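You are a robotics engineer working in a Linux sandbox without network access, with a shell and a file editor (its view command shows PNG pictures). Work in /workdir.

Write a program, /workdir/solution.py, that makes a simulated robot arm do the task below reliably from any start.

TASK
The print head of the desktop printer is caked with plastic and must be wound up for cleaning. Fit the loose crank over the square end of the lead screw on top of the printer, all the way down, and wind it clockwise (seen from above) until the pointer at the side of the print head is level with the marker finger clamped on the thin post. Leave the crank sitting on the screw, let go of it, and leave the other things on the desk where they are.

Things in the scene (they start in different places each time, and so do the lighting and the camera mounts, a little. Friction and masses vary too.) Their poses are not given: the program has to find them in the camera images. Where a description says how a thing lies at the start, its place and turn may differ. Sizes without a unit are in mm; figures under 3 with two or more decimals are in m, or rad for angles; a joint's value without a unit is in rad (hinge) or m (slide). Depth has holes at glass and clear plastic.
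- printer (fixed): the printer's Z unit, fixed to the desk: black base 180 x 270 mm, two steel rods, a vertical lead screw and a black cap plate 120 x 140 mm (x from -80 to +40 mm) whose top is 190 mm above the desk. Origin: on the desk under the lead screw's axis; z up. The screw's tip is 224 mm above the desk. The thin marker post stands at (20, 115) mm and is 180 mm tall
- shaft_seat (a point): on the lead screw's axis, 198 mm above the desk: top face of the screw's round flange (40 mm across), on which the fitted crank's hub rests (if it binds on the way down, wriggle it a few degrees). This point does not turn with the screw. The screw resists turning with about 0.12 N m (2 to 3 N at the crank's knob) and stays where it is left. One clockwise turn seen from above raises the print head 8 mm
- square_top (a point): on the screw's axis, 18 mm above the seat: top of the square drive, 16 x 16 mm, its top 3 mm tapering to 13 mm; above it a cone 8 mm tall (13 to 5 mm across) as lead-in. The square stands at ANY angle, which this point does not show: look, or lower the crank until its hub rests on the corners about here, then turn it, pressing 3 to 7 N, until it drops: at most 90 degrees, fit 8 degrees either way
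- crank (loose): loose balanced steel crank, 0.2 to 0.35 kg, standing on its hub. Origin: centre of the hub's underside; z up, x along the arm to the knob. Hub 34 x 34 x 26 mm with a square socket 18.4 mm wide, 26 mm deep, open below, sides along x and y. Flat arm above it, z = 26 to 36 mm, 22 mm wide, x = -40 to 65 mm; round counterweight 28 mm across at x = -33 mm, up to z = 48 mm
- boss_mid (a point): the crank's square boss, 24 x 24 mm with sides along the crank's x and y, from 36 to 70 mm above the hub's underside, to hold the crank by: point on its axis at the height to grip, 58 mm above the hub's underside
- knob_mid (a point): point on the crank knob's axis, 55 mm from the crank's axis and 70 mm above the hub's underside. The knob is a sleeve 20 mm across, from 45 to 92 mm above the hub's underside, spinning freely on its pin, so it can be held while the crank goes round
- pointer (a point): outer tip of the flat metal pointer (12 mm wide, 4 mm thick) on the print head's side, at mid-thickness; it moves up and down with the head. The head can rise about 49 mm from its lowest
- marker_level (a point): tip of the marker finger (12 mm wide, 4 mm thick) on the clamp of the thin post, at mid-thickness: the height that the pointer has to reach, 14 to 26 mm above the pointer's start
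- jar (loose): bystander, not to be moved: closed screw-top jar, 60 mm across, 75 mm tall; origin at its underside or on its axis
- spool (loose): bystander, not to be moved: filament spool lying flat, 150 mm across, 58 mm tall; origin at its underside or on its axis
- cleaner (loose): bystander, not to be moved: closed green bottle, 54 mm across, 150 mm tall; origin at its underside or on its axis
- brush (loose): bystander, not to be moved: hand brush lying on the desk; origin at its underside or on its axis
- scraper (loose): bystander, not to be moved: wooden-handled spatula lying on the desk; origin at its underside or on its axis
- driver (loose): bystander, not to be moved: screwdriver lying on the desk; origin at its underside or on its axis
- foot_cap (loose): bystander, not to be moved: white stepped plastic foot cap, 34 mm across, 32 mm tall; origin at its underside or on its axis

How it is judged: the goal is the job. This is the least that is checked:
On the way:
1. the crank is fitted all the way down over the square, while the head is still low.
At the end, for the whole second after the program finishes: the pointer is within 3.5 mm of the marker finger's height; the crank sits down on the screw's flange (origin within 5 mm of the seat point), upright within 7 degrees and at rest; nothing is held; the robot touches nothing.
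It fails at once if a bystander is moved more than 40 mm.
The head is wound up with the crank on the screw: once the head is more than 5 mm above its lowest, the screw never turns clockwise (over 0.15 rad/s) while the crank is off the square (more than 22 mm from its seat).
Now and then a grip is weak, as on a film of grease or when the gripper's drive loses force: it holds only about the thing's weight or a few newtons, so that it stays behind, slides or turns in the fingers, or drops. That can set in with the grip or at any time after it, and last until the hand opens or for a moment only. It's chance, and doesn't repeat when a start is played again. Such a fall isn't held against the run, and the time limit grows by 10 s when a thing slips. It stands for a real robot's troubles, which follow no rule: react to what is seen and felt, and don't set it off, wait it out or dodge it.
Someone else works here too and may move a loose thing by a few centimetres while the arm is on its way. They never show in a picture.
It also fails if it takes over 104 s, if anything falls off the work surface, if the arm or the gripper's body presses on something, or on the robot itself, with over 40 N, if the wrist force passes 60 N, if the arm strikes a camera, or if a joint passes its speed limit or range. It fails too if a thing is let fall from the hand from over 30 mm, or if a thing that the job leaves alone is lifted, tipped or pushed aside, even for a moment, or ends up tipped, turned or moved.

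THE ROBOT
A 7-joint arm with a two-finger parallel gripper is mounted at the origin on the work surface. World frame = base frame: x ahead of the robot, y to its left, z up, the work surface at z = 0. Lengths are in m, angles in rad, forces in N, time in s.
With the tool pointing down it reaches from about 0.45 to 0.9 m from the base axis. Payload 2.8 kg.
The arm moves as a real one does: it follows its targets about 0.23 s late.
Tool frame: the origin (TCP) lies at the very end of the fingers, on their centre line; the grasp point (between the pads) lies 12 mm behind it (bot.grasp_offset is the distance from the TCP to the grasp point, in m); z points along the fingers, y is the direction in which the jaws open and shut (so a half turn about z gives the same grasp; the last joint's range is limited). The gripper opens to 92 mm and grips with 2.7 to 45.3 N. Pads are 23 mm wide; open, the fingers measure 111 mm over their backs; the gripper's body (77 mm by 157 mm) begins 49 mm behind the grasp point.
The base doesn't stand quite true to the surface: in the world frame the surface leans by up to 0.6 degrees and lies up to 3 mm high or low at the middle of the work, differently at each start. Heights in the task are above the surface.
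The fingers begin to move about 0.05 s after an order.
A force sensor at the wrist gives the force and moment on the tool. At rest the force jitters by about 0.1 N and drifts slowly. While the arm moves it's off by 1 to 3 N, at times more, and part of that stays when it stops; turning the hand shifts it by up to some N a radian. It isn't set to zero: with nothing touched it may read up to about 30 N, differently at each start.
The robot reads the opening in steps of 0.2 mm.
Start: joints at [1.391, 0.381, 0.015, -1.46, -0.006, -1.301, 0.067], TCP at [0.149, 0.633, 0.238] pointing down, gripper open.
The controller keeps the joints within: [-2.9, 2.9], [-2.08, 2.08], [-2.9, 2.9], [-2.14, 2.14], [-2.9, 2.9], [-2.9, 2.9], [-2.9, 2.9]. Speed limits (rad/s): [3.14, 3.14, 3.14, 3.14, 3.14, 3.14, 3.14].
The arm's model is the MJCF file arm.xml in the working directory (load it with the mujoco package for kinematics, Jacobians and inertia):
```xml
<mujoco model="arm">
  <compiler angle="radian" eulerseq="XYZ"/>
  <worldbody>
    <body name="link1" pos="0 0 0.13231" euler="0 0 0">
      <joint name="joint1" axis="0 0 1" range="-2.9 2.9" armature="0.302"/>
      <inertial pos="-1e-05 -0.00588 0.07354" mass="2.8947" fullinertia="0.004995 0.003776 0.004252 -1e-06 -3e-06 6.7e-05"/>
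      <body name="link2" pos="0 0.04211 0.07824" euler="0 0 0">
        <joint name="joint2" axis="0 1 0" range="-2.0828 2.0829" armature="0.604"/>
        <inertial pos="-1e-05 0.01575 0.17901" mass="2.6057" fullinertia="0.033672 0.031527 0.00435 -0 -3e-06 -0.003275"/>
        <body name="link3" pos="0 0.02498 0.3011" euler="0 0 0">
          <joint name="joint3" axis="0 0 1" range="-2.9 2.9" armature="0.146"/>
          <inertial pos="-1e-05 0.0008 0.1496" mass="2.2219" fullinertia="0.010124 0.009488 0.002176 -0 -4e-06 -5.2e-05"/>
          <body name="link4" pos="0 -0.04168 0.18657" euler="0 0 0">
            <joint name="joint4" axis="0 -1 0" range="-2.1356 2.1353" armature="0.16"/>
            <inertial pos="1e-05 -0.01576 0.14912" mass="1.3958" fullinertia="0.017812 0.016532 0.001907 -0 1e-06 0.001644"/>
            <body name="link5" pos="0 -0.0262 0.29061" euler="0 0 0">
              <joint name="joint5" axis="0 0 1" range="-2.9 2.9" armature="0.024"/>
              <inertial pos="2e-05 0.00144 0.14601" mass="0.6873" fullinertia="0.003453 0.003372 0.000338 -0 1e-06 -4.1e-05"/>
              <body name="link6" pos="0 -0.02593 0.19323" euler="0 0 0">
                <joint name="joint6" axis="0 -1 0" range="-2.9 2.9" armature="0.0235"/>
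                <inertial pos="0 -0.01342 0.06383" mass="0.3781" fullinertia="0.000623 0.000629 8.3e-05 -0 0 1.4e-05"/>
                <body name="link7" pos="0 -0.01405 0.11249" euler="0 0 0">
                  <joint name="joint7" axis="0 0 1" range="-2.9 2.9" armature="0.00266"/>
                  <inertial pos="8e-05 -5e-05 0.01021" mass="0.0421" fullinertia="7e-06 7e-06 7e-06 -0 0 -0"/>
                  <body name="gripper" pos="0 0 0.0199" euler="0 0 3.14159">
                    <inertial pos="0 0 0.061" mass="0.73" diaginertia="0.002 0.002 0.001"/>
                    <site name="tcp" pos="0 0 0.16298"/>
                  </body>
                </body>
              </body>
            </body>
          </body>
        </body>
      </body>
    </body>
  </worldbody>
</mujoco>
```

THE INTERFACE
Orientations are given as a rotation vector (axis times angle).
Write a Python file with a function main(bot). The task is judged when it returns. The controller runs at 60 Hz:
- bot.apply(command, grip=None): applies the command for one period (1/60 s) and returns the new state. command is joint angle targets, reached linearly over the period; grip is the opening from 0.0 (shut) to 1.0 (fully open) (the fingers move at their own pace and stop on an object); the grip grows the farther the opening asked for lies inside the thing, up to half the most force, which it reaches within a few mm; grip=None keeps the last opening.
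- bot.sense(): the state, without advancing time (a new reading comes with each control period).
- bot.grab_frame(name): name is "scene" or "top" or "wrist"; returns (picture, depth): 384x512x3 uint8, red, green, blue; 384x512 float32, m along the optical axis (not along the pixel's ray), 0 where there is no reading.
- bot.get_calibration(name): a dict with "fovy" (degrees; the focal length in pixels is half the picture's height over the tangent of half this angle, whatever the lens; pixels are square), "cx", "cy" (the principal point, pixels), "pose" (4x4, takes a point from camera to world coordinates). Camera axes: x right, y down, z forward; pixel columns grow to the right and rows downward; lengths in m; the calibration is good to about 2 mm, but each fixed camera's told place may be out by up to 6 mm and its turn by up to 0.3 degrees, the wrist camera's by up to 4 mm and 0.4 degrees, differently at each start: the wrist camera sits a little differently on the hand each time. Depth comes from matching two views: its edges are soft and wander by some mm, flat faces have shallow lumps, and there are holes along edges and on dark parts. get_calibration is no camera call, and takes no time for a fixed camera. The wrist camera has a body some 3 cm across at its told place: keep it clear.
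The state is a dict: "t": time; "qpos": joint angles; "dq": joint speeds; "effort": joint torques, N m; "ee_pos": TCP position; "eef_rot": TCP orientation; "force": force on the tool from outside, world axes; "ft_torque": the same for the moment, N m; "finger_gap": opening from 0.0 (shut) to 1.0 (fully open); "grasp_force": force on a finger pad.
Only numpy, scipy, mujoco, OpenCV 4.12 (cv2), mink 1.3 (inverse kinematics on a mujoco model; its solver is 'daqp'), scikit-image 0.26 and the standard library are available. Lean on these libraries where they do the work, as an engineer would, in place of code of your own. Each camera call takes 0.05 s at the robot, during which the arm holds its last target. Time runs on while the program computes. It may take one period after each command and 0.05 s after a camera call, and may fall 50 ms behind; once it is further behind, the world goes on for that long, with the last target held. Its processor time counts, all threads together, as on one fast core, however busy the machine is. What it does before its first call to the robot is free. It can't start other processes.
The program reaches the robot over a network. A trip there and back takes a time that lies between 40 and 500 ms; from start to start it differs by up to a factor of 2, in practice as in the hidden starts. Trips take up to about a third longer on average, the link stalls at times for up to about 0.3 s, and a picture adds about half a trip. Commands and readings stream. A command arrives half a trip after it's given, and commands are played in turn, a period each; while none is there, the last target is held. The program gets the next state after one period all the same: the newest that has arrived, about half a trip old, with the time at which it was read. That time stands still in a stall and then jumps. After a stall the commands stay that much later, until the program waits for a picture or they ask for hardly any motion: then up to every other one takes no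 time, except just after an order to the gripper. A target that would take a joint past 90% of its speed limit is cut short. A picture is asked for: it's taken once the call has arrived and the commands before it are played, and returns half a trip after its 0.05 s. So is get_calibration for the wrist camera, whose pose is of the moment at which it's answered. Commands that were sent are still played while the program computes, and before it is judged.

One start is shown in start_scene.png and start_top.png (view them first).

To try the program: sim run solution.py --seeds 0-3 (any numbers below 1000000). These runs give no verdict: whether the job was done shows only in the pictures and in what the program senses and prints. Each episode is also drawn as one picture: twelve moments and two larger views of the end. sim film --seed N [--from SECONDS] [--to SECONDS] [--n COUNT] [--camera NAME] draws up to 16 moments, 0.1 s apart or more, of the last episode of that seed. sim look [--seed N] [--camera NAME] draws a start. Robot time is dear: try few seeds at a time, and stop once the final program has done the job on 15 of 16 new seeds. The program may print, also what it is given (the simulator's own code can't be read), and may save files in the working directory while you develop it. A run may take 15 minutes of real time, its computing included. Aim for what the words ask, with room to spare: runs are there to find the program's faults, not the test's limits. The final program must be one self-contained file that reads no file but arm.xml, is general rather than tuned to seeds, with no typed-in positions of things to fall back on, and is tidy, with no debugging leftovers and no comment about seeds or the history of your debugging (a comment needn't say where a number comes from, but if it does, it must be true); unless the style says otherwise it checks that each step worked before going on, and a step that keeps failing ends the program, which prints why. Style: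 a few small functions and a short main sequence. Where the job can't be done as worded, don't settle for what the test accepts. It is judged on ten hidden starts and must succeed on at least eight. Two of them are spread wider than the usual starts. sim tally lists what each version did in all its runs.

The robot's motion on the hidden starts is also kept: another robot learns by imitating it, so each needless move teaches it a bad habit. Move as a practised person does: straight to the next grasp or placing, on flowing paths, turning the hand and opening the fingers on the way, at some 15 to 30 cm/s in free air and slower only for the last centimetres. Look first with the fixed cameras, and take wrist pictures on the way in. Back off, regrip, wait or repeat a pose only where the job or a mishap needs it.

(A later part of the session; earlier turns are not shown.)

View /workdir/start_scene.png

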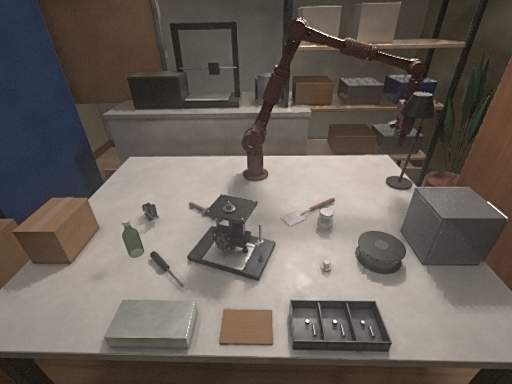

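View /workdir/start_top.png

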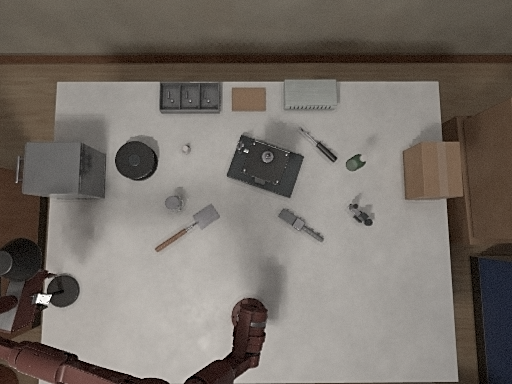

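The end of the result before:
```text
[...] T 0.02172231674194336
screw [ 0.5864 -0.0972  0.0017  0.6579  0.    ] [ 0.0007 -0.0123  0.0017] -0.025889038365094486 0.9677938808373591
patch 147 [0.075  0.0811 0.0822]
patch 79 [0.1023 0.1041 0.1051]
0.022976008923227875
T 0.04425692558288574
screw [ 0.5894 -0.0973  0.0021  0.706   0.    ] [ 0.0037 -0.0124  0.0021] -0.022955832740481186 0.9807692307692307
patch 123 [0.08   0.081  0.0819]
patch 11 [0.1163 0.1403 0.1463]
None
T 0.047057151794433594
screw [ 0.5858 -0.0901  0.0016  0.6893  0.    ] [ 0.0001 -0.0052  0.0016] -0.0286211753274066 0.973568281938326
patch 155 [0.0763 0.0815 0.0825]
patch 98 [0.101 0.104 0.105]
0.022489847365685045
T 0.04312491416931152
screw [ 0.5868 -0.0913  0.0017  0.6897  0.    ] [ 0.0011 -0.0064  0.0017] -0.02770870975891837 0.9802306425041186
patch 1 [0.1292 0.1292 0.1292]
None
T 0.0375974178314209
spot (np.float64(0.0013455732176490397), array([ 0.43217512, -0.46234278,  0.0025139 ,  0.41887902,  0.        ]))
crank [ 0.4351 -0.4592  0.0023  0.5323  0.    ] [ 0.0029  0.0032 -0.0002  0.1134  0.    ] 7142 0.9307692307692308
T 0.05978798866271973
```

```bash
cd /workdir; cat solution.py rec.py > dev.py; sim run dev.py --seeds 0-1
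```

```text
seed 0: ran (22.78 s, 0.21 s of it while the program computed)
  peaks (forces smoothed over 0.04 s; joint_speed as a share of its limit): {'wrist_N': 8.05, 'joint_speed': 0.48}
  printed:
    PIC top 0.38 dq 0.001
    spot (np.float64(0.0015290511098748835), array([0.5016777 , 0.23339899, 0.        , 0.9424778 , 0.        ]))
    PIC wrist 3.38 dq 0.011
    spot (np.float64(0.0011898175379439428), array([0.49084097, 0.23367241, 0.00703186, 0.83775804, 0.        ]))
    crank [0.4928 0.2353 0.007  0.9117 0.    ] [ 0.002   0.0017 -0.0001  0.074   0.    ] 8226 0.9183673469387755
    PIC wrist 7.4 dq 0.052
    crank [ 0.4857  0.0235  0.2404 -0.0389 -0.0057] [ 0.0016  0.0038  0.0004  0.     -0.0057] 16768 0.9656652360515021
    screw [ 0.5077 -0.0362  0.006   1.1226  0.    ] [-0.0038  0.0055  0.006 ] 0.03142436875655408 0.9831649831649831
    patch 146 [0.0815 0.0831 0.084 ]
    patch 95 [0.1027 0.1041 0.105 ]
    rise 0.02102155198248702
    fit False [ 0.0002 -0.0022  0.0002 -0.0026 -0.0026]
    PIC wrist 11.47 dq 0.014
    crank [ 0.5067 -0.0404  0.2042 -0.4654  0.    ] [-0.001  -0.0042  0.0002 -0.0172  0.    ] 17770 0.956140350877193
    PIC wrist 21.32 dq 0.025
    patch 116 [0.0926 0.1027 0.104 ]
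    patch 75 [0.1029 0.1047 0.106 ]
    left 0.001998005712004966
    spot (np.float64(0.00047595476102882324), array([ 0.50697573, -0.03623332,  0.20396934,  1.88495559,  0.        ]))
    crank [ 0.5058 -0.0394  0.2034  1.8935 -0.0137] [-0.0011 -0.0031 -0.0006  0.0086 -0.0137] 10835 0.9572271386430679
    saved data/r9355.pkl
seed 1: stopped at 3.71 s: joint 6 passed its speed limit (3.71 s)
  peaks (forces smoothed over 0.04 s; joint_speed as a share of its limit): {'wrist_N': 25.0, 'joint_speed': 1.2}
  printed:
    PIC top 0.35 dq 0.001
    spot (np.float64(0.0021728187975364878), array([ 0.43438048, -0.45212325,  0.        ,  0.52359878,  0.        ]))
    saved data/r5895.pkl
seed 0 drawn, picture: /workdir/pics/film_6_0.png
seed 1 drawn, picture: /workdir/pics/film_6_1.png
2 run
```

View /workdir/pics/film_6_0.png

```bash
cd /workdir; cat > lg.py <<'E'
import sys,pickle,numpy as np,mujoco
np.set_printoptions(precision=1,suppress=True,linewidth=200,floatmode='fixed')
from scipy.spatial.transform import Rotation as R
m=mujoco.MjModel.from_xml_path('arm.xml');dd=mujoco.MjData(m)
def fk(q): dd.qpos[:]=q;mujoco.mj_kinematics(m,dd);return dd.site_xpos[0].copy()
if __name__=='__main__':
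  d=pickle.load(open(f'data/r{sys.argv[1]}.pkl','rb'));a,b,n=map(float,sys.argv[2:5])
  for i,(q,g,s) in enumerate(d['log']):
    if a<=s['t']<=b and i%n==0:
        x=R.from_rotvec(s['eef_rot']).as_matrix()[:,0]
        print(i,f"{s['t']:.2f}",fk(q)*1000,s['ee_pos']*1000,f"{np.degrees(np.arctan2(x[1],x[0])):.1f}",s['force']-d['s0']['force'],f"tz{s['ft_torque'][2]-d['s0']['ft_torque'][2]:.2f} gap {s['finger_gap']*92:.1f} gf {s['grasp_force']:.1f}",*((np.degrees(q).round(),s['dq']) if len(sys.argv)>5 else ()))
E
python lg.py 5895 2.6 4 3 q; echo; python lg.py 9355 3.4 5.8 5; echo;  python lg.py 9355 8.2 16 5
```

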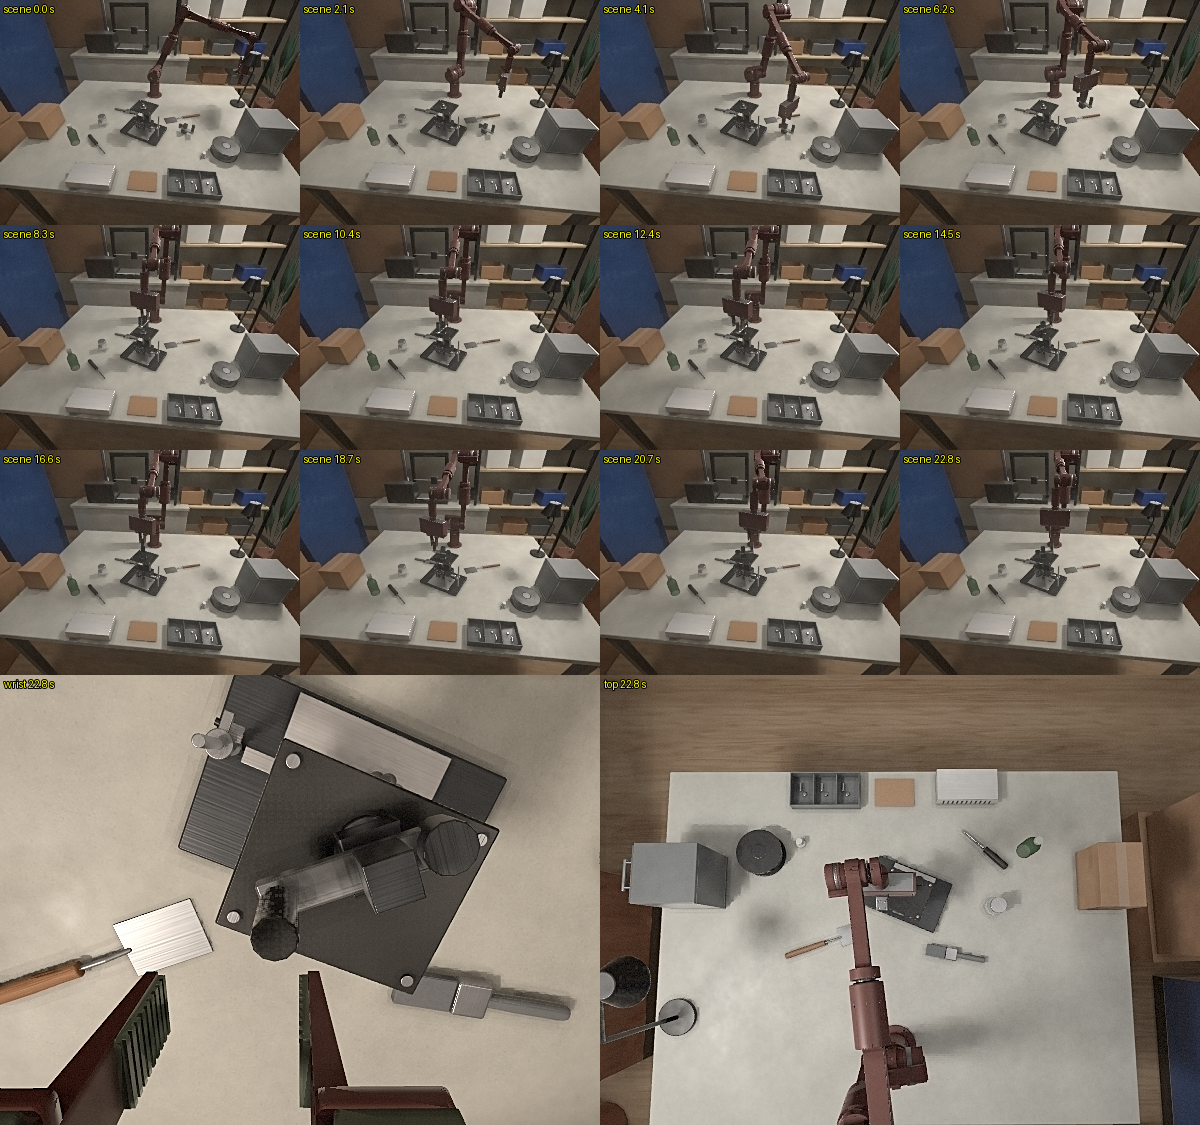

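```text
135 2.63 [316.7  45.4 276.7] [202.7 496.5 199.0] 107.4 [4.4 1.0 3.4] tz0.04 gap 91.9 gf 0.0 [ -10.0  100.0  166.0 -122.0 -166.0  157.0  -51.0] [-0.9  1.4  2.1  0.0 -1.8  2.6 -0.4]
138 2.67 [320.7  28.3 275.2] [177.8 545.5 183.4] 117.0 [4.5 1.0 4.8] tz0.08 gap 91.9 gf 0.0 [ -13.0  101.0  166.0 -122.0 -166.0  157.0  -53.0] [-1.0  1.4  2.2  0.0 -1.8  2.7 -0.5]
141 2.73 [324.3  11.5 273.4] [134.8 600.3 160.3] 128.9 [ 4.2 -0.9  3.3] tz0.18 gap 91.9 gf 0.0 [ -16.0  101.0  166.0 -122.0 -166.0  158.0  -55.0] [-1.0  1.4  2.3  0.0 -1.9  2.7 -0.5]
144 2.77 [327.4  -5.0 271.2] [ 78.8 646.9 135.0] 141.2 [1.6 3.1 3.1] tz0.20 gap 91.9 gf 0.0 [ -19.0  101.0  166.0 -122.0 -166.0  158.0  -57.0] [-1.1  1.4  2.3  0.0 -1.9  2.7 -0.6]
147 2.81 [330.0 -21.1 268.7] [ 35.2 671.8 118.7] 149.5 [1.3 2.8 1.8] tz0.24 gap 91.9 gf 0.0 [ -21.0  102.0  166.0 -122.0 -166.0  159.0  -59.0] [-1.1  1.4  2.3 -0.0 -1.9  2.8 -0.6]
150 2.88 [332.2 -36.9 266.0] [-62.9 703.8  93.8] 166.2 [ 0.5  6.3 -3.2] tz0.29 gap 91.9 gf 0.0 [ -24.0  102.0  166.0 -122.0 -166.0  159.0  -61.0] [-1.1  1.4  2.3  0.0 -1.9  2.7 -0.6]
153 2.92 [334.1 -52.2 263.0] [-138.9  711.4   87.4] 178.8 [-2.9  2.4 -2.4] tz0.43 gap 91.9 gf 0.0 [ -26.0  103.0  166.0 -122.0 -166.0  160.0  -63.0] [-1.2  1.4  2.3  0.0 -1.8  2.6 -0.6]
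156 2.98 [335.7 -67.1 259.8] [-218.6  706.3   97.2] -165.8 [-2.4  2.5 -4.7] tz0.38 gap 91.9 gf 0.0 [ -29.0  103.0  166.0 -122.0 -166.0  161.0  -64.0] [-1.2  1.4  2.2  0.0 -1.8  2.6 -0.6]
159 3.03 [336.9 -81.5 256.5] [-278.9  691.5  121.7] -150.8 [-0.7  1.4 -4.7] tz0.37 gap 91.9 gf 0.0 [ -31.0  104.0  166.0 -122.0 -166.0  162.0  -65.0] [-1.3  1.4  2.2 -0.0 -2.0  2.6 -0.7]
162 3.08 [337.9 -95.4 253.0] [-328.0  668.1  161.7] -132.8 [-4.0  2.3 -6.7] tz0.39 gap 91.9 gf 0.0 [ -33.0  104.0  166.0 -122.0 -166.0  162.0  -67.0] [-1.4  1.4  2.3 -0.0 -1.9  2.7 -0.7]
165 3.12 [ 338.8 -108.9  249.3] [-351.5  648.9  196.5] -120.3 [-2.2  0.6 -2.9] tz0.40 gap 91.9 gf 0.0 [ -35.0  105.0  166.0 -122.0 -166.0  163.0  -68.0] [-1.4  1.4  2.3 -0.0 -1.9  2.7 -0.8]
168 3.17 [ 339.4 -121.9  245.6] [-371.1  609.8  269.1] -99.2 [-4.0  0.7 -3.0] tz0.31 gap 91.9 gf 0.0 [ -37.0  105.0  166.0 -122.0 -166.0  164.0  -69.0] [-1.5  1.4  2.3  0.0 -1.9  2.7 -0.8]
171 3.22 [ 342.1 -135.3  244.6] [-366.5  578.0  326.2] -87.0 [-3.1  2.9 -3.8] tz0.22 gap 91.9 gf 0.0 [ -39.0  106.0  166.0 -122.0 -166.0  165.0  -70.0] [-1.6  1.4  2.3  0.0 -1.9  2.8 -0.9]
174 3.27 [ 345.5 -148.8  245.3] [-340.5  535.9  394.5] -76.4 [-4.0  3.5 -2.2] tz0.10 gap 91.9 gf 0.0 [ -41.0  106.0  166.0 -121.0 -166.0  166.0  -71.0] [-1.7  1.4  2.3  0.0 -1.9  2.8 -0.9]
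177 3.32 [ 342.6 -159.2  248.5] [-294.2  489.1  456.3] -69.4 [-4.7  2.4 -0.7] tz0.01 gap 91.9 gf 0.0 [ -42.0  106.0  166.0 -120.0 -166.0  166.0  -72.0] [-1.7  1.4  2.3  0.0 -1.9  2.8 -1.0]
180 3.37 [ 339.7 -169.1  251.7] [-232.0  437.6  505.5] -65.2 [-5.4  1.5 -0.3] tz-0.05 gap 91.9 gf 0.0 [ -44.0  105.0  166.0 -120.0 -166.0  166.0  -73.0] [-1.8  1.5  2.3  0.0 -1.9  2.8 -1.0]
183 3.42 [ 336.8 -178.4  254.8] [-147.1  372.0  541.5] -62.4 [3.1 3.5 4.5] tz-0.02 gap 91.9 gf 0.0 [ -45.0  105.0  166.0 -119.0 -166.0  166.0  -73.0] [-1.9  1.5  2.3  0.0 -1.9  2.8 -1.0]
186 3.48 [ 333.9 -187.2  257.8] [-58.4 302.2 551.4] -60.5 [1.7 2.2 1.9] tz0.05 gap 91.9 gf 0.0 [ -47.0  105.0  166.0 -118.0 -166.0  166.0  -74.0] [-2.0  1.5  2.2  0.0 -1.9  2.8 -1.1]
189 3.53 [ 331.1 -195.6  260.8] [ 15.0 241.4 539.6] -57.6 [-7.7  2.3  2.8] tz0.01 gap 91.9 gf 0.0 [ -48.0  104.0  166.0 -118.0 -166.0  166.0  -75.0] [-2.0  1.5  2.2  0.0 -1.8  3.1 -1.2]
192 3.57 [ 328.2 -203.4  263.6] [ 59.8 202.4 523.2] -53.0 [-1.1  1.2 -1.6] tz0.21 gap 91.9 gf 0.0 [ -49.0  104.0  166.0 -117.0 -166.0  166.0  -75.0] [-2.1  1.5  2.2  0.0 -1.8  2.8 -1.2]
195 3.62 [ 325.5 -210.9  266.3] [128.7 139.0 482.2] -18.9 [ 3.1  0.7 -2.4] tz0.23 gap 91.9 gf 0.0 [ -50.0  104.0  166.0 -117.0 -166.0  166.0  -76.0] [-2.2  1.5  2.2  0.1 -1.8  2.8 -1.2]

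160 3.47 [501.6 233.4 131.8] [500.3 235.4 132.3] 54.2 [-0.4  0.4 -0.0] tz0.04 gap 91.9 gf 0.0
165 3.52 [498.5 234.1 127.1] [500.6 235.1 132.2] 54.2 [-0.0  0.3 -0.2] tz0.03 gap 91.9 gf 0.0
170 3.63 [491.3 235.7 114.2] [501.0 234.6 132.0] 54.1 [-0.1 -0.1 -0.7] tz0.02 gap 91.9 gf 0.0
175 3.71 [486.0 236.8  94.5] [501.2 234.3 132.0] 54.1 [ 0.0 -0.1 -0.4] tz0.02 gap 87.7 gf 0.0
180 3.81 [493.4 235.2  73.8] [502.1 234.8 131.6] 53.9 [ 0.9 -0.1  0.1] tz0.04 gap 67.9 gf 0.0
185 3.88 [492.8 235.3  61.4] [500.7 234.5 127.6] 53.2 [ 1.3 -0.1  0.5] tz0.03 gap 63.3 gf 0.0
190 3.96 [492.8 235.3  75.9] [497.0 233.8 118.5] 52.2 [-0.0  0.5  0.0] tz0.03 gap 62.2 gf 0.0
195 4.05 [492.8 235.3  55.1] [491.9 234.2 103.4] 51.6 [-0.2 -0.5  0.1] tz0.01 gap 61.9 gf 0.0
200 4.11 [492.8 235.3  50.0] [492.4 235.7  92.9] 52.0 [0.4 0.3 0.3] tz0.04 gap 61.9 gf 0.0
205 4.22 [492.8 235.3  50.3] [494.8 234.0  75.7] 52.0 [ 1.4 -1.5 -1.2] tz0.02 gap 61.9 gf 0.0
210 4.30 [492.8 235.3  53.2] [493.0 234.2  70.8] 52.1 [ 0.5 -0.4  0.4] tz0.05 gap 61.9 gf 0.0
215 4.38 [492.8 235.3  54.7] [494.0 236.4  63.9] 52.2 [ 0.1  2.1 -0.9] tz0.02 gap 61.9 gf 0.0
220 4.47 [492.8 235.3  53.9] [493.5 235.6  57.2] 52.2 [ 0.5  0.4 -0.7] tz0.02 gap 61.9 gf 0.0
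225 4.54 [492.8 235.3  53.5] [493.2 235.3  54.5] 52.2 [ 0.4  0.3 -0.4] tz0.02 gap 61.9 gf 0.0
230 4.60 [492.8 235.3  53.5] [493.1 235.3  53.8] 52.2 [ 0.3  0.1 -0.2] tz0.03 gap 61.9 gf 0.0
235 4.72 [492.8 235.3  53.5] [493.1 235.5  53.8] 52.2 [ 0.1 -0.0  0.1] tz0.02 gap 61.9 gf 0.0
240 4.80 [492.8 235.3  53.5] [493.0 235.7  53.8] 52.2 [ 0.1 -0.0 -0.2] tz0.03 gap 59.1 gf 0.0
245 4.87 [492.8 235.3  53.5] [492.9 235.7  53.8] 52.2 [ 0.2 -0.1 -0.1] tz0.03 gap 46.0 gf 0.0
250 4.95 [492.8 235.3  53.5] [492.9 235.5  53.7] 52.3 [0.1 0.2 1.4] tz0.02 gap 25.8 gf 2.4
255 5.02 [492.8 235.3  57.5] [492.9 235.5  53.7] 52.3 [ 0.4 -0.3  0.1] tz0.02 gap 24.0 gf 22.6
260 5.14 [492.8 235.3  76.0] [492.9 235.4  53.7] 52.3 [ 0.1 -0.3  0.4] tz0.02 gap 24.0 gf 22.6
265 5.22 [492.8 234.9 106.0] [492.9 235.4  53.7] 52.3 [ 0.1 -0.3  0.5] tz0.03 gap 24.0 gf 22.6
270 5.30 [492.8 233.6 136.1] [492.9 235.4  53.7] 52.3 [ 0.6 -0.1 -0.0] tz0.02 gap 24.0 gf 22.6
275 5.38 [492.7 231.5 159.4] [490.3 234.1  55.2] 52.2 [ 0.0  0.4 -4.2] tz0.03 gap 24.0 gf 22.6
280 5.47 [492.6 228.8 179.9] [487.8 232.3  66.3] 52.1 [-1.3 -0.6 -4.1] tz0.00 gap 24.0 gf 22.6
285 5.55 [492.4 224.8 202.8] [489.0 232.5  86.6] 52.1 [ 0.0  0.6 -2.1] tz0.02 gap 24.0 gf 22.6
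290 5.63 [492.2 219.3 225.4] [491.0 233.5 111.0] 51.9 [-0.5  0.9 -2.6] tz0.03 gap 24.0 gf 22.6
295 5.71 [491.9 211.3 246.9] [490.9 233.1 132.4] 51.7 [ 0.9 -0.9 -1.8] tz0.02 gap 24.0 gf 22.6
300 5.80 [491.4 199.3 266.2] [490.9 230.7 157.3] 51.0 [ 0.8 -0.1 -2.6] tz0.03 gap 24.0 gf 22.6

425 8.26 [505.4 -33.9 277.9] [499.8 -23.3 285.7] -20.1 [ 1.4 -1.4 -2.9] tz0.21 gap 24.0 gf 22.6
430 8.36 [506.6 -36.7 279.2] [503.4 -34.6 283.0] -24.0 [ 0.5 -2.6 -2.3] tz0.22 gap 24.0 gf 22.6
435 8.44 [506.6 -36.8 277.8] [504.3 -41.3 280.4] -25.7 [ 0.1 -3.6 -2.6] tz0.23 gap 24.0 gf 22.6
440 8.50 [506.6 -36.8 277.6] [505.3 -40.2 279.2] -25.6 [ 0.7 -0.6 -3.1] tz0.22 gap 24.0 gf 22.6
445 8.60 [506.6 -36.8 276.2] [506.9 -36.7 278.9] -25.1 [ 0.7 -1.7 -2.9] tz0.22 gap 24.0 gf 22.6
450 8.69 [506.6 -36.8 273.7] [507.0 -35.8 278.7] -25.0 [ 0.4 -1.5 -2.7] tz0.22 gap 24.0 gf 22.6
455 8.77 [506.6 -36.8 270.9] [506.9 -35.9 278.4] -25.1 [ 0.8 -1.2 -3.0] tz0.23 gap 24.0 gf 22.6
460 8.86 [506.6 -36.8 268.7] [507.0 -35.7 278.1] -25.1 [ 0.5 -1.1 -3.0] tz0.22 gap 24.0 gf 22.6
465 8.94 [506.6 -36.8 266.9] [507.0 -35.6 277.2] -25.1 [ 0.1 -1.5 -2.7] tz0.22 gap 24.0 gf 22.6
470 9.03 [506.6 -36.8 264.8] [507.0 -35.6 275.3] -25.1 [ 0.2 -1.6 -2.5] tz0.22 gap 24.0 gf 22.6
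475 9.08 [506.6 -36.8 262.7] [506.9 -35.6 273.6] -25.1 [-0.1 -1.7 -2.5] tz0.22 gap 24.0 gf 22.6
480 9.18 [506.6 -36.8 260.7] [506.8 -35.8 270.9] -25.2 [ 0.6 -1.3 -2.5] tz0.23 gap 24.0 gf 22.6
485 9.28 [506.6 -36.8 258.6] [506.4 -36.2 268.7] -25.2 [ 0.6 -1.4 -1.8] tz0.22 gap 24.0 gf 22.6
490 9.34 [506.6 -36.8 256.5] [505.6 -36.8 267.1] -25.3 [ 1.0 -1.0 -2.1] tz0.21 gap 24.0 gf 22.6
495 9.43 [506.6 -36.8 254.4] [505.9 -38.3 264.8] -25.5 [ 0.2 -1.2 -1.8] tz0.24 gap 24.0 gf 22.6
500 9.53 [506.6 -36.8 252.3] [506.5 -38.9 262.3] -25.6 [ 0.7 -1.3 -3.0] tz0.22 gap 24.0 gf 22.6
505 9.60 [506.6 -36.8 250.2] [505.9 -38.6 260.4] -25.5 [ 0.9 -1.8 -2.0] tz0.23 gap 24.0 gf 22.6
510 9.67 [506.6 -36.8 248.2] [505.9 -38.5 258.8] -25.5 [ 0.4 -2.5 -2.2] tz0.21 gap 24.0 gf 22.6
515 9.78 [506.6 -36.8 246.9] [505.9 -38.5 256.4] -25.5 [ 0.3 -2.0 -2.5] tz0.21 gap 24.0 gf 22.6
520 9.86 [506.6 -36.8 247.0] [506.0 -38.5 254.4] -25.5 [-0.0 -1.9 -2.4] tz0.21 gap 24.0 gf 22.6
525 9.94 [506.6 -36.8 247.7] [506.0 -38.6 252.4] -25.5 [ 0.1 -1.7 -2.6] tz0.22 gap 24.0 gf 22.6
530 10.03 [506.6 -36.8 248.1] [506.1 -38.6 250.3] -25.5 [ 0.1 -1.1 -3.2] tz0.22 gap 24.0 gf 22.6
535 10.07 [506.6 -36.8 247.9] [506.3 -38.7 250.1] -25.5 [-0.2 -1.2  0.5] tz0.20 gap 24.0 gf 22.6
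540 10.18 [506.6 -37.0 248.0] [506.6 -38.8 250.0] -25.5 [-1.8 -2.0  5.6] tz0.21 gap 24.0 gf 22.6
545 10.27 [506.5 -38.1 249.3] [506.8 -38.9 250.0] -25.4 [-2.0 -2.4  5.9] tz0.22 gap 24.0 gf 22.6
550 10.36 [506.5 -38.8 250.0] [506.8 -38.9 250.0] -25.4 [-2.0 -2.5  6.1] tz0.21 gap 24.0 gf 22.6
555 10.43 [506.5 -38.8 250.0] [506.8 -39.0 250.0] -25.4 [-1.9 -2.4  6.0] tz0.22 gap 24.0 gf 22.6
560 10.50 [506.5 -38.8 250.0] [506.8 -39.0 250.0] -25.4 [-1.9 -2.3  6.0] tz0.22 gap 24.0 gf 22.6
565 10.57 [506.5 -38.8 250.0] [506.8 -38.9 250.0] -25.4 [-2.0 -2.4  6.0] tz0.21 gap 24.0 gf 22.6
570 10.69 [506.5 -38.8 250.0] [506.8 -39.0 250.0] -25.4 [-1.6 -2.2  6.0] tz0.21 gap 24.0 gf 22.6
575 10.76 [506.5 -38.8 250.0] [506.8 -39.0 250.0] -25.4 [-1.4 -2.3  5.9] tz0.22 gap 24.0 gf 22.6
580 10.85 [506.5 -38.8 250.0] [506.8 -39.0 250.0] -25.4 [-1.1 -2.2  5.9] tz0.21 gap 24.0 gf 22.6
585 10.93 [506.5 -38.8 250.0] [506.8 -39.0 250.0] -25.4 [-1.0 -2.2  5.8] tz0.23 gap 24.0 gf 22.6
590 11.03 [506.5 -38.8 250.0] [506.8 -39.0 250.0] -25.4 [-1.0 -2.3  5.9] tz0.22 gap 24.0 gf 22.6
595 11.07 [506.5 -38.8 250.0] [506.8 -39.0 250.0] -25.4 [-1.0 -2.3  5.7] tz0.22 gap 24.0 gf 22.6
600 11.48 [506.7 -38.9 250.1] [507.6 -34.9 249.6] -25.0 [ 0.6 -1.2 -0.3] tz0.24 gap 46.0 gf 0.0
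605 11.55 [512.5 -41.5 251.9] [507.5 -35.4 249.6] -25.1 [ 0.6 -1.0  0.2] tz0.24 gap 46.0 gf 0.0
610 11.65 [527.8 -48.2 256.8] [507.4 -36.1 249.6] -25.2 [ 0.6 -1.0  0.4] tz0.23 gap 46.0 gf 0.0
615 11.73 [547.8 -56.9 263.1] [507.3 -36.5 249.6] -25.2 [ 1.0 -1.2  0.1] tz0.22 gap 46.0 gf 0.0
620 11.82 [562.8 -63.5 267.8] [506.6 -37.3 249.8] -25.3 [ 0.2 -1.1 -0.3] tz0.22 gap 46.0 gf 0.0
625 11.90 [564.5 -64.3 268.4] [511.8 -39.8 251.8] -25.3 [ 0.5 -1.3 -0.5] tz0.23 gap 46.0 gf 0.0
630 11.96 [559.5 -62.1 266.8] [519.5 -43.0 254.5] -25.3 [ 1.4 -1.4 -0.5] tz0.22 gap 46.0 gf 0.0
635 12.06 [555.1 -60.2 265.4] [533.8 -49.3 259.1] -25.3 [-0.1 -0.2 -0.7] tz0.24 gap 46.0 gf 0.0
640 12.15 [555.2 -60.2 265.4] [548.7 -55.5 263.0] -25.4 [ 4.2 -1.6 -0.6] tz0.23 gap 46.0 gf 0.0
645 12.22 [556.8 -60.9 266.0] [555.0 -60.1 264.9] -25.5 [ 1.2 -1.2  0.5] tz0.22 gap 46.0 gf 0.0
650 12.29 [556.9 -60.9 266.0] [556.6 -62.8 265.6] -25.7 [ 0.6 -1.3 -0.2] tz0.24 gap 46.0 gf 0.0
655 12.40 [556.9 -60.9 266.0] [556.8 -61.4 265.6] -25.6 [-0.1 -0.7 -1.1] tz0.22 gap 46.0 gf 0.0
660 12.48 [556.9 -60.9 266.0] [557.0 -59.5 265.6] -25.4 [ 0.7  0.5 -0.1] tz0.22 gap 46.0 gf 0.0
665 12.57 [556.9 -60.9 266.0] [557.0 -60.1 265.6] -25.4 [ 0.8 -0.8 -0.2] tz0.23 gap 37.3 gf 0.0
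670 12.65 [556.9 -60.9 266.0] [556.8 -60.3 265.7] -25.4 [ 0.5 -0.2  0.3] tz0.23 gap 19.5 gf 22.8
675 12.73 [555.4 -63.7 266.0] [556.9 -60.4 265.7] -25.4 [ 0.7 -1.2  0.2] tz0.24 gap 19.5 gf 22.7
680 12.82 [550.2 -72.9 266.0] [556.9 -60.5 265.7] -25.4 [ 1.2 -1.0  0.2] tz0.21 gap 19.5 gf 22.7
685 12.90 [540.4 -84.7 266.0] [556.8 -60.5 265.7] -25.4 [ 1.1 -1.1  0.2] tz0.23 gap 19.5 gf 22.7
690 12.97 [527.5 -92.4 266.0] [556.8 -60.5 265.7] -25.4 [ 1.1 -1.2  0.3] tz0.23 gap 19.5 gf 22.7
695 13.06 [515.4 -94.3 266.0] [556.4 -61.7 265.8] -25.4 [ 0.8 -0.2 -0.6] tz0.21 gap 19.5 gf 22.7
700 13.12 [504.1 -94.0 266.0] [554.6 -65.0 265.9] -25.4 [ 0.3  0.0 -0.7] tz0.22 gap 19.5 gf 22.7
705 13.23 [492.2 -92.0 266.0] [546.9 -75.7 266.2] -25.4 [ 3.7  0.7 -1.2] tz0.24 gap 19.5 gf 22.7
710 13.32 [481.0 -87.6 266.0] [537.6 -83.6 266.6] -25.3 [ 4.5 -1.8 -0.6] tz0.23 gap 19.5 gf 22.7
715 13.38 [470.9 -80.9 266.0] [528.8 -88.7 266.8] -25.4 [ 4.6 -1.8 -1.6] tz0.24 gap 19.5 gf 22.7
720 13.48 [462.5 -72.4 266.0] [514.2 -93.5 266.6] -25.7 [ 2.7 -1.5 -0.8] tz0.23 gap 19.5 gf 22.7
725 13.57 [456.0 -62.2 266.0] [502.4 -94.0 266.6] -25.7 [ 3.1 -2.1 -1.7] tz0.24 gap 19.5 gf 22.7
730 13.64 [451.7 -50.9 266.0] [491.9 -92.5 266.5] -25.8 [ 2.5 -2.2 -2.0] tz0.22 gap 19.5 gf 22.7
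735 13.73 [449.9 -39.0 266.0] [480.0 -88.0 266.4] -25.9 [ 3.0 -1.9 -1.9] tz0.22 gap 19.5 gf 22.7
740 13.81 [450.6 -27.0 266.0] [471.4 -82.4 266.3] -26.0 [ 1.9 -3.4 -1.3] tz0.23 gap 19.5 gf 22.7
745 13.88 [453.7 -15.4 266.0] [464.2 -75.4 266.4] -26.0 [ 2.0 -3.5 -2.4] tz0.23 gap 19.5 gf 22.7
750 13.97 [459.2  -4.6 266.0] [457.4 -64.9 266.5] -25.9 [-0.6 -4.7  1.5] tz0.21 gap 19.5 gf 22.7
755 14.07 [466.8   4.7 266.0] [452.5 -51.8 266.4] -25.8 [ 0.6 -3.5  0.4] tz0.22 gap 19.5 gf 22.7
760 14.14 [476.1  12.3 266.0] [451.1 -40.4 266.4] -25.7 [-0.1 -3.2 -0.1] tz0.22 gap 19.5 gf 22.7
765 14.23 [486.9  17.8 266.0] [452.4 -27.1 266.2] -25.6 [ 0.1 -4.0 -1.4] tz0.22 gap 19.5 gf 22.7
770 14.31 [498.5  20.9 266.0] [455.2 -17.0 265.7] -25.5 [ 0.4 -3.8  0.6] tz0.22 gap 19.5 gf 22.7
775 14.39 [510.5  21.6 266.0] [461.0  -7.0 265.7] -25.5 [ 1.1 -5.4 -0.6] tz0.21 gap 19.5 gf 22.7
780 14.47 [522.4  19.8 266.0] [468.2   1.4 265.6] -25.5 [ 1.0 -5.7 -1.1] tz0.21 gap 19.5 gf 22.7
785 14.54 [533.7  15.5 266.0] [474.8   6.8 265.5] -25.5 [ 1.0 -7.1 -2.3] tz0.23 gap 19.5 gf 22.7
790 14.62 [543.8   9.0 266.0] [483.4  11.9 265.2] -25.6 [-0.2 -8.1 -1.5] tz0.22 gap 19.5 gf 22.7
795 14.71 [552.4   0.6 266.0] [493.8  15.2 265.2] -25.6 [-1.2 -7.8 -0.6] tz0.22 gap 19.5 gf 22.7
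800 14.82 [559.1  -9.5 266.0] [507.8  16.8 265.0] -25.6 [-2.9 -8.0  0.1] tz0.23 gap 19.5 gf 22.8
805 14.88 [563.5 -20.7 266.0] [516.4  16.0 264.9] -25.6 [-3.8 -9.1 -0.3] tz0.23 gap 19.5 gf 22.8
810 14.98 [565.5 -32.6 266.0] [528.9  12.1 264.8] -25.5 [-5.5 -6.4  0.8] tz0.22 gap 19.5 gf 22.8
815 15.07 [565.0 -44.6 266.0] [539.2   6.3 264.8] -25.5 [-5.7 -4.5  2.3] tz0.22 gap 19.5 gf 22.8
820 15.14 [562.0 -56.3 266.0] [545.7   0.8 264.7] -25.5 [-6.4 -3.2  1.8] tz0.22 gap 19.5 gf 22.8
825 15.22 [556.7 -67.1 266.0] [552.4  -7.0 264.7] -25.4 [-4.9 -1.9  1.8] tz0.24 gap 19.5 gf 22.7
830 15.32 [549.3 -76.6 266.0] [557.6 -15.8 264.6] -25.3 [-5.0 -0.8  1.6] tz0.23 gap 19.5 gf 22.7
835 15.40 [540.0 -84.3 266.0] [560.5 -23.4 264.6] -24.9 [-3.4 -0.3  1.9] tz0.21 gap 19.5 gf 22.7
840 15.48 [529.4 -89.9 266.0] [562.0 -33.7 265.0] -24.8 [-1.1  1.3  1.5] tz0.23 gap 19.5 gf 22.7
845 15.55 [517.8 -93.3 266.0] [561.9 -43.7 265.2] -24.8 [-0.1  1.1 -0.7] tz0.21 gap 19.5 gf 22.7
850 15.65 [505.8 -94.1 266.0] [558.2 -59.0 265.6] -25.0 [ 1.5  0.7 -0.8] tz0.23 gap 19.5 gf 22.7
855 15.74 [493.8 -92.4 266.0] [550.1 -72.0 266.2] -25.1 [4.0 1.0 0.4] tz0.24 gap 19.5 gf 22.7
860 15.78 [482.5 -88.4 266.0] [545.4 -77.2 266.4] -25.2 [ 4.2  0.7 -0.7] tz0.23 gap 19.5 gf 22.7
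865 15.88 [472.2 -82.0 266.0] [532.4 -87.1 266.6] -25.3 [ 4.9 -1.1 -1.1] tz0.22 gap 19.5 gf 22.7
870 15.98 [463.5 -73.7 266.0] [517.7 -92.9 266.5] -25.6 [ 3.5 -1.0 -1.1] tz0.24 gap 19.5 gf 22.7
```

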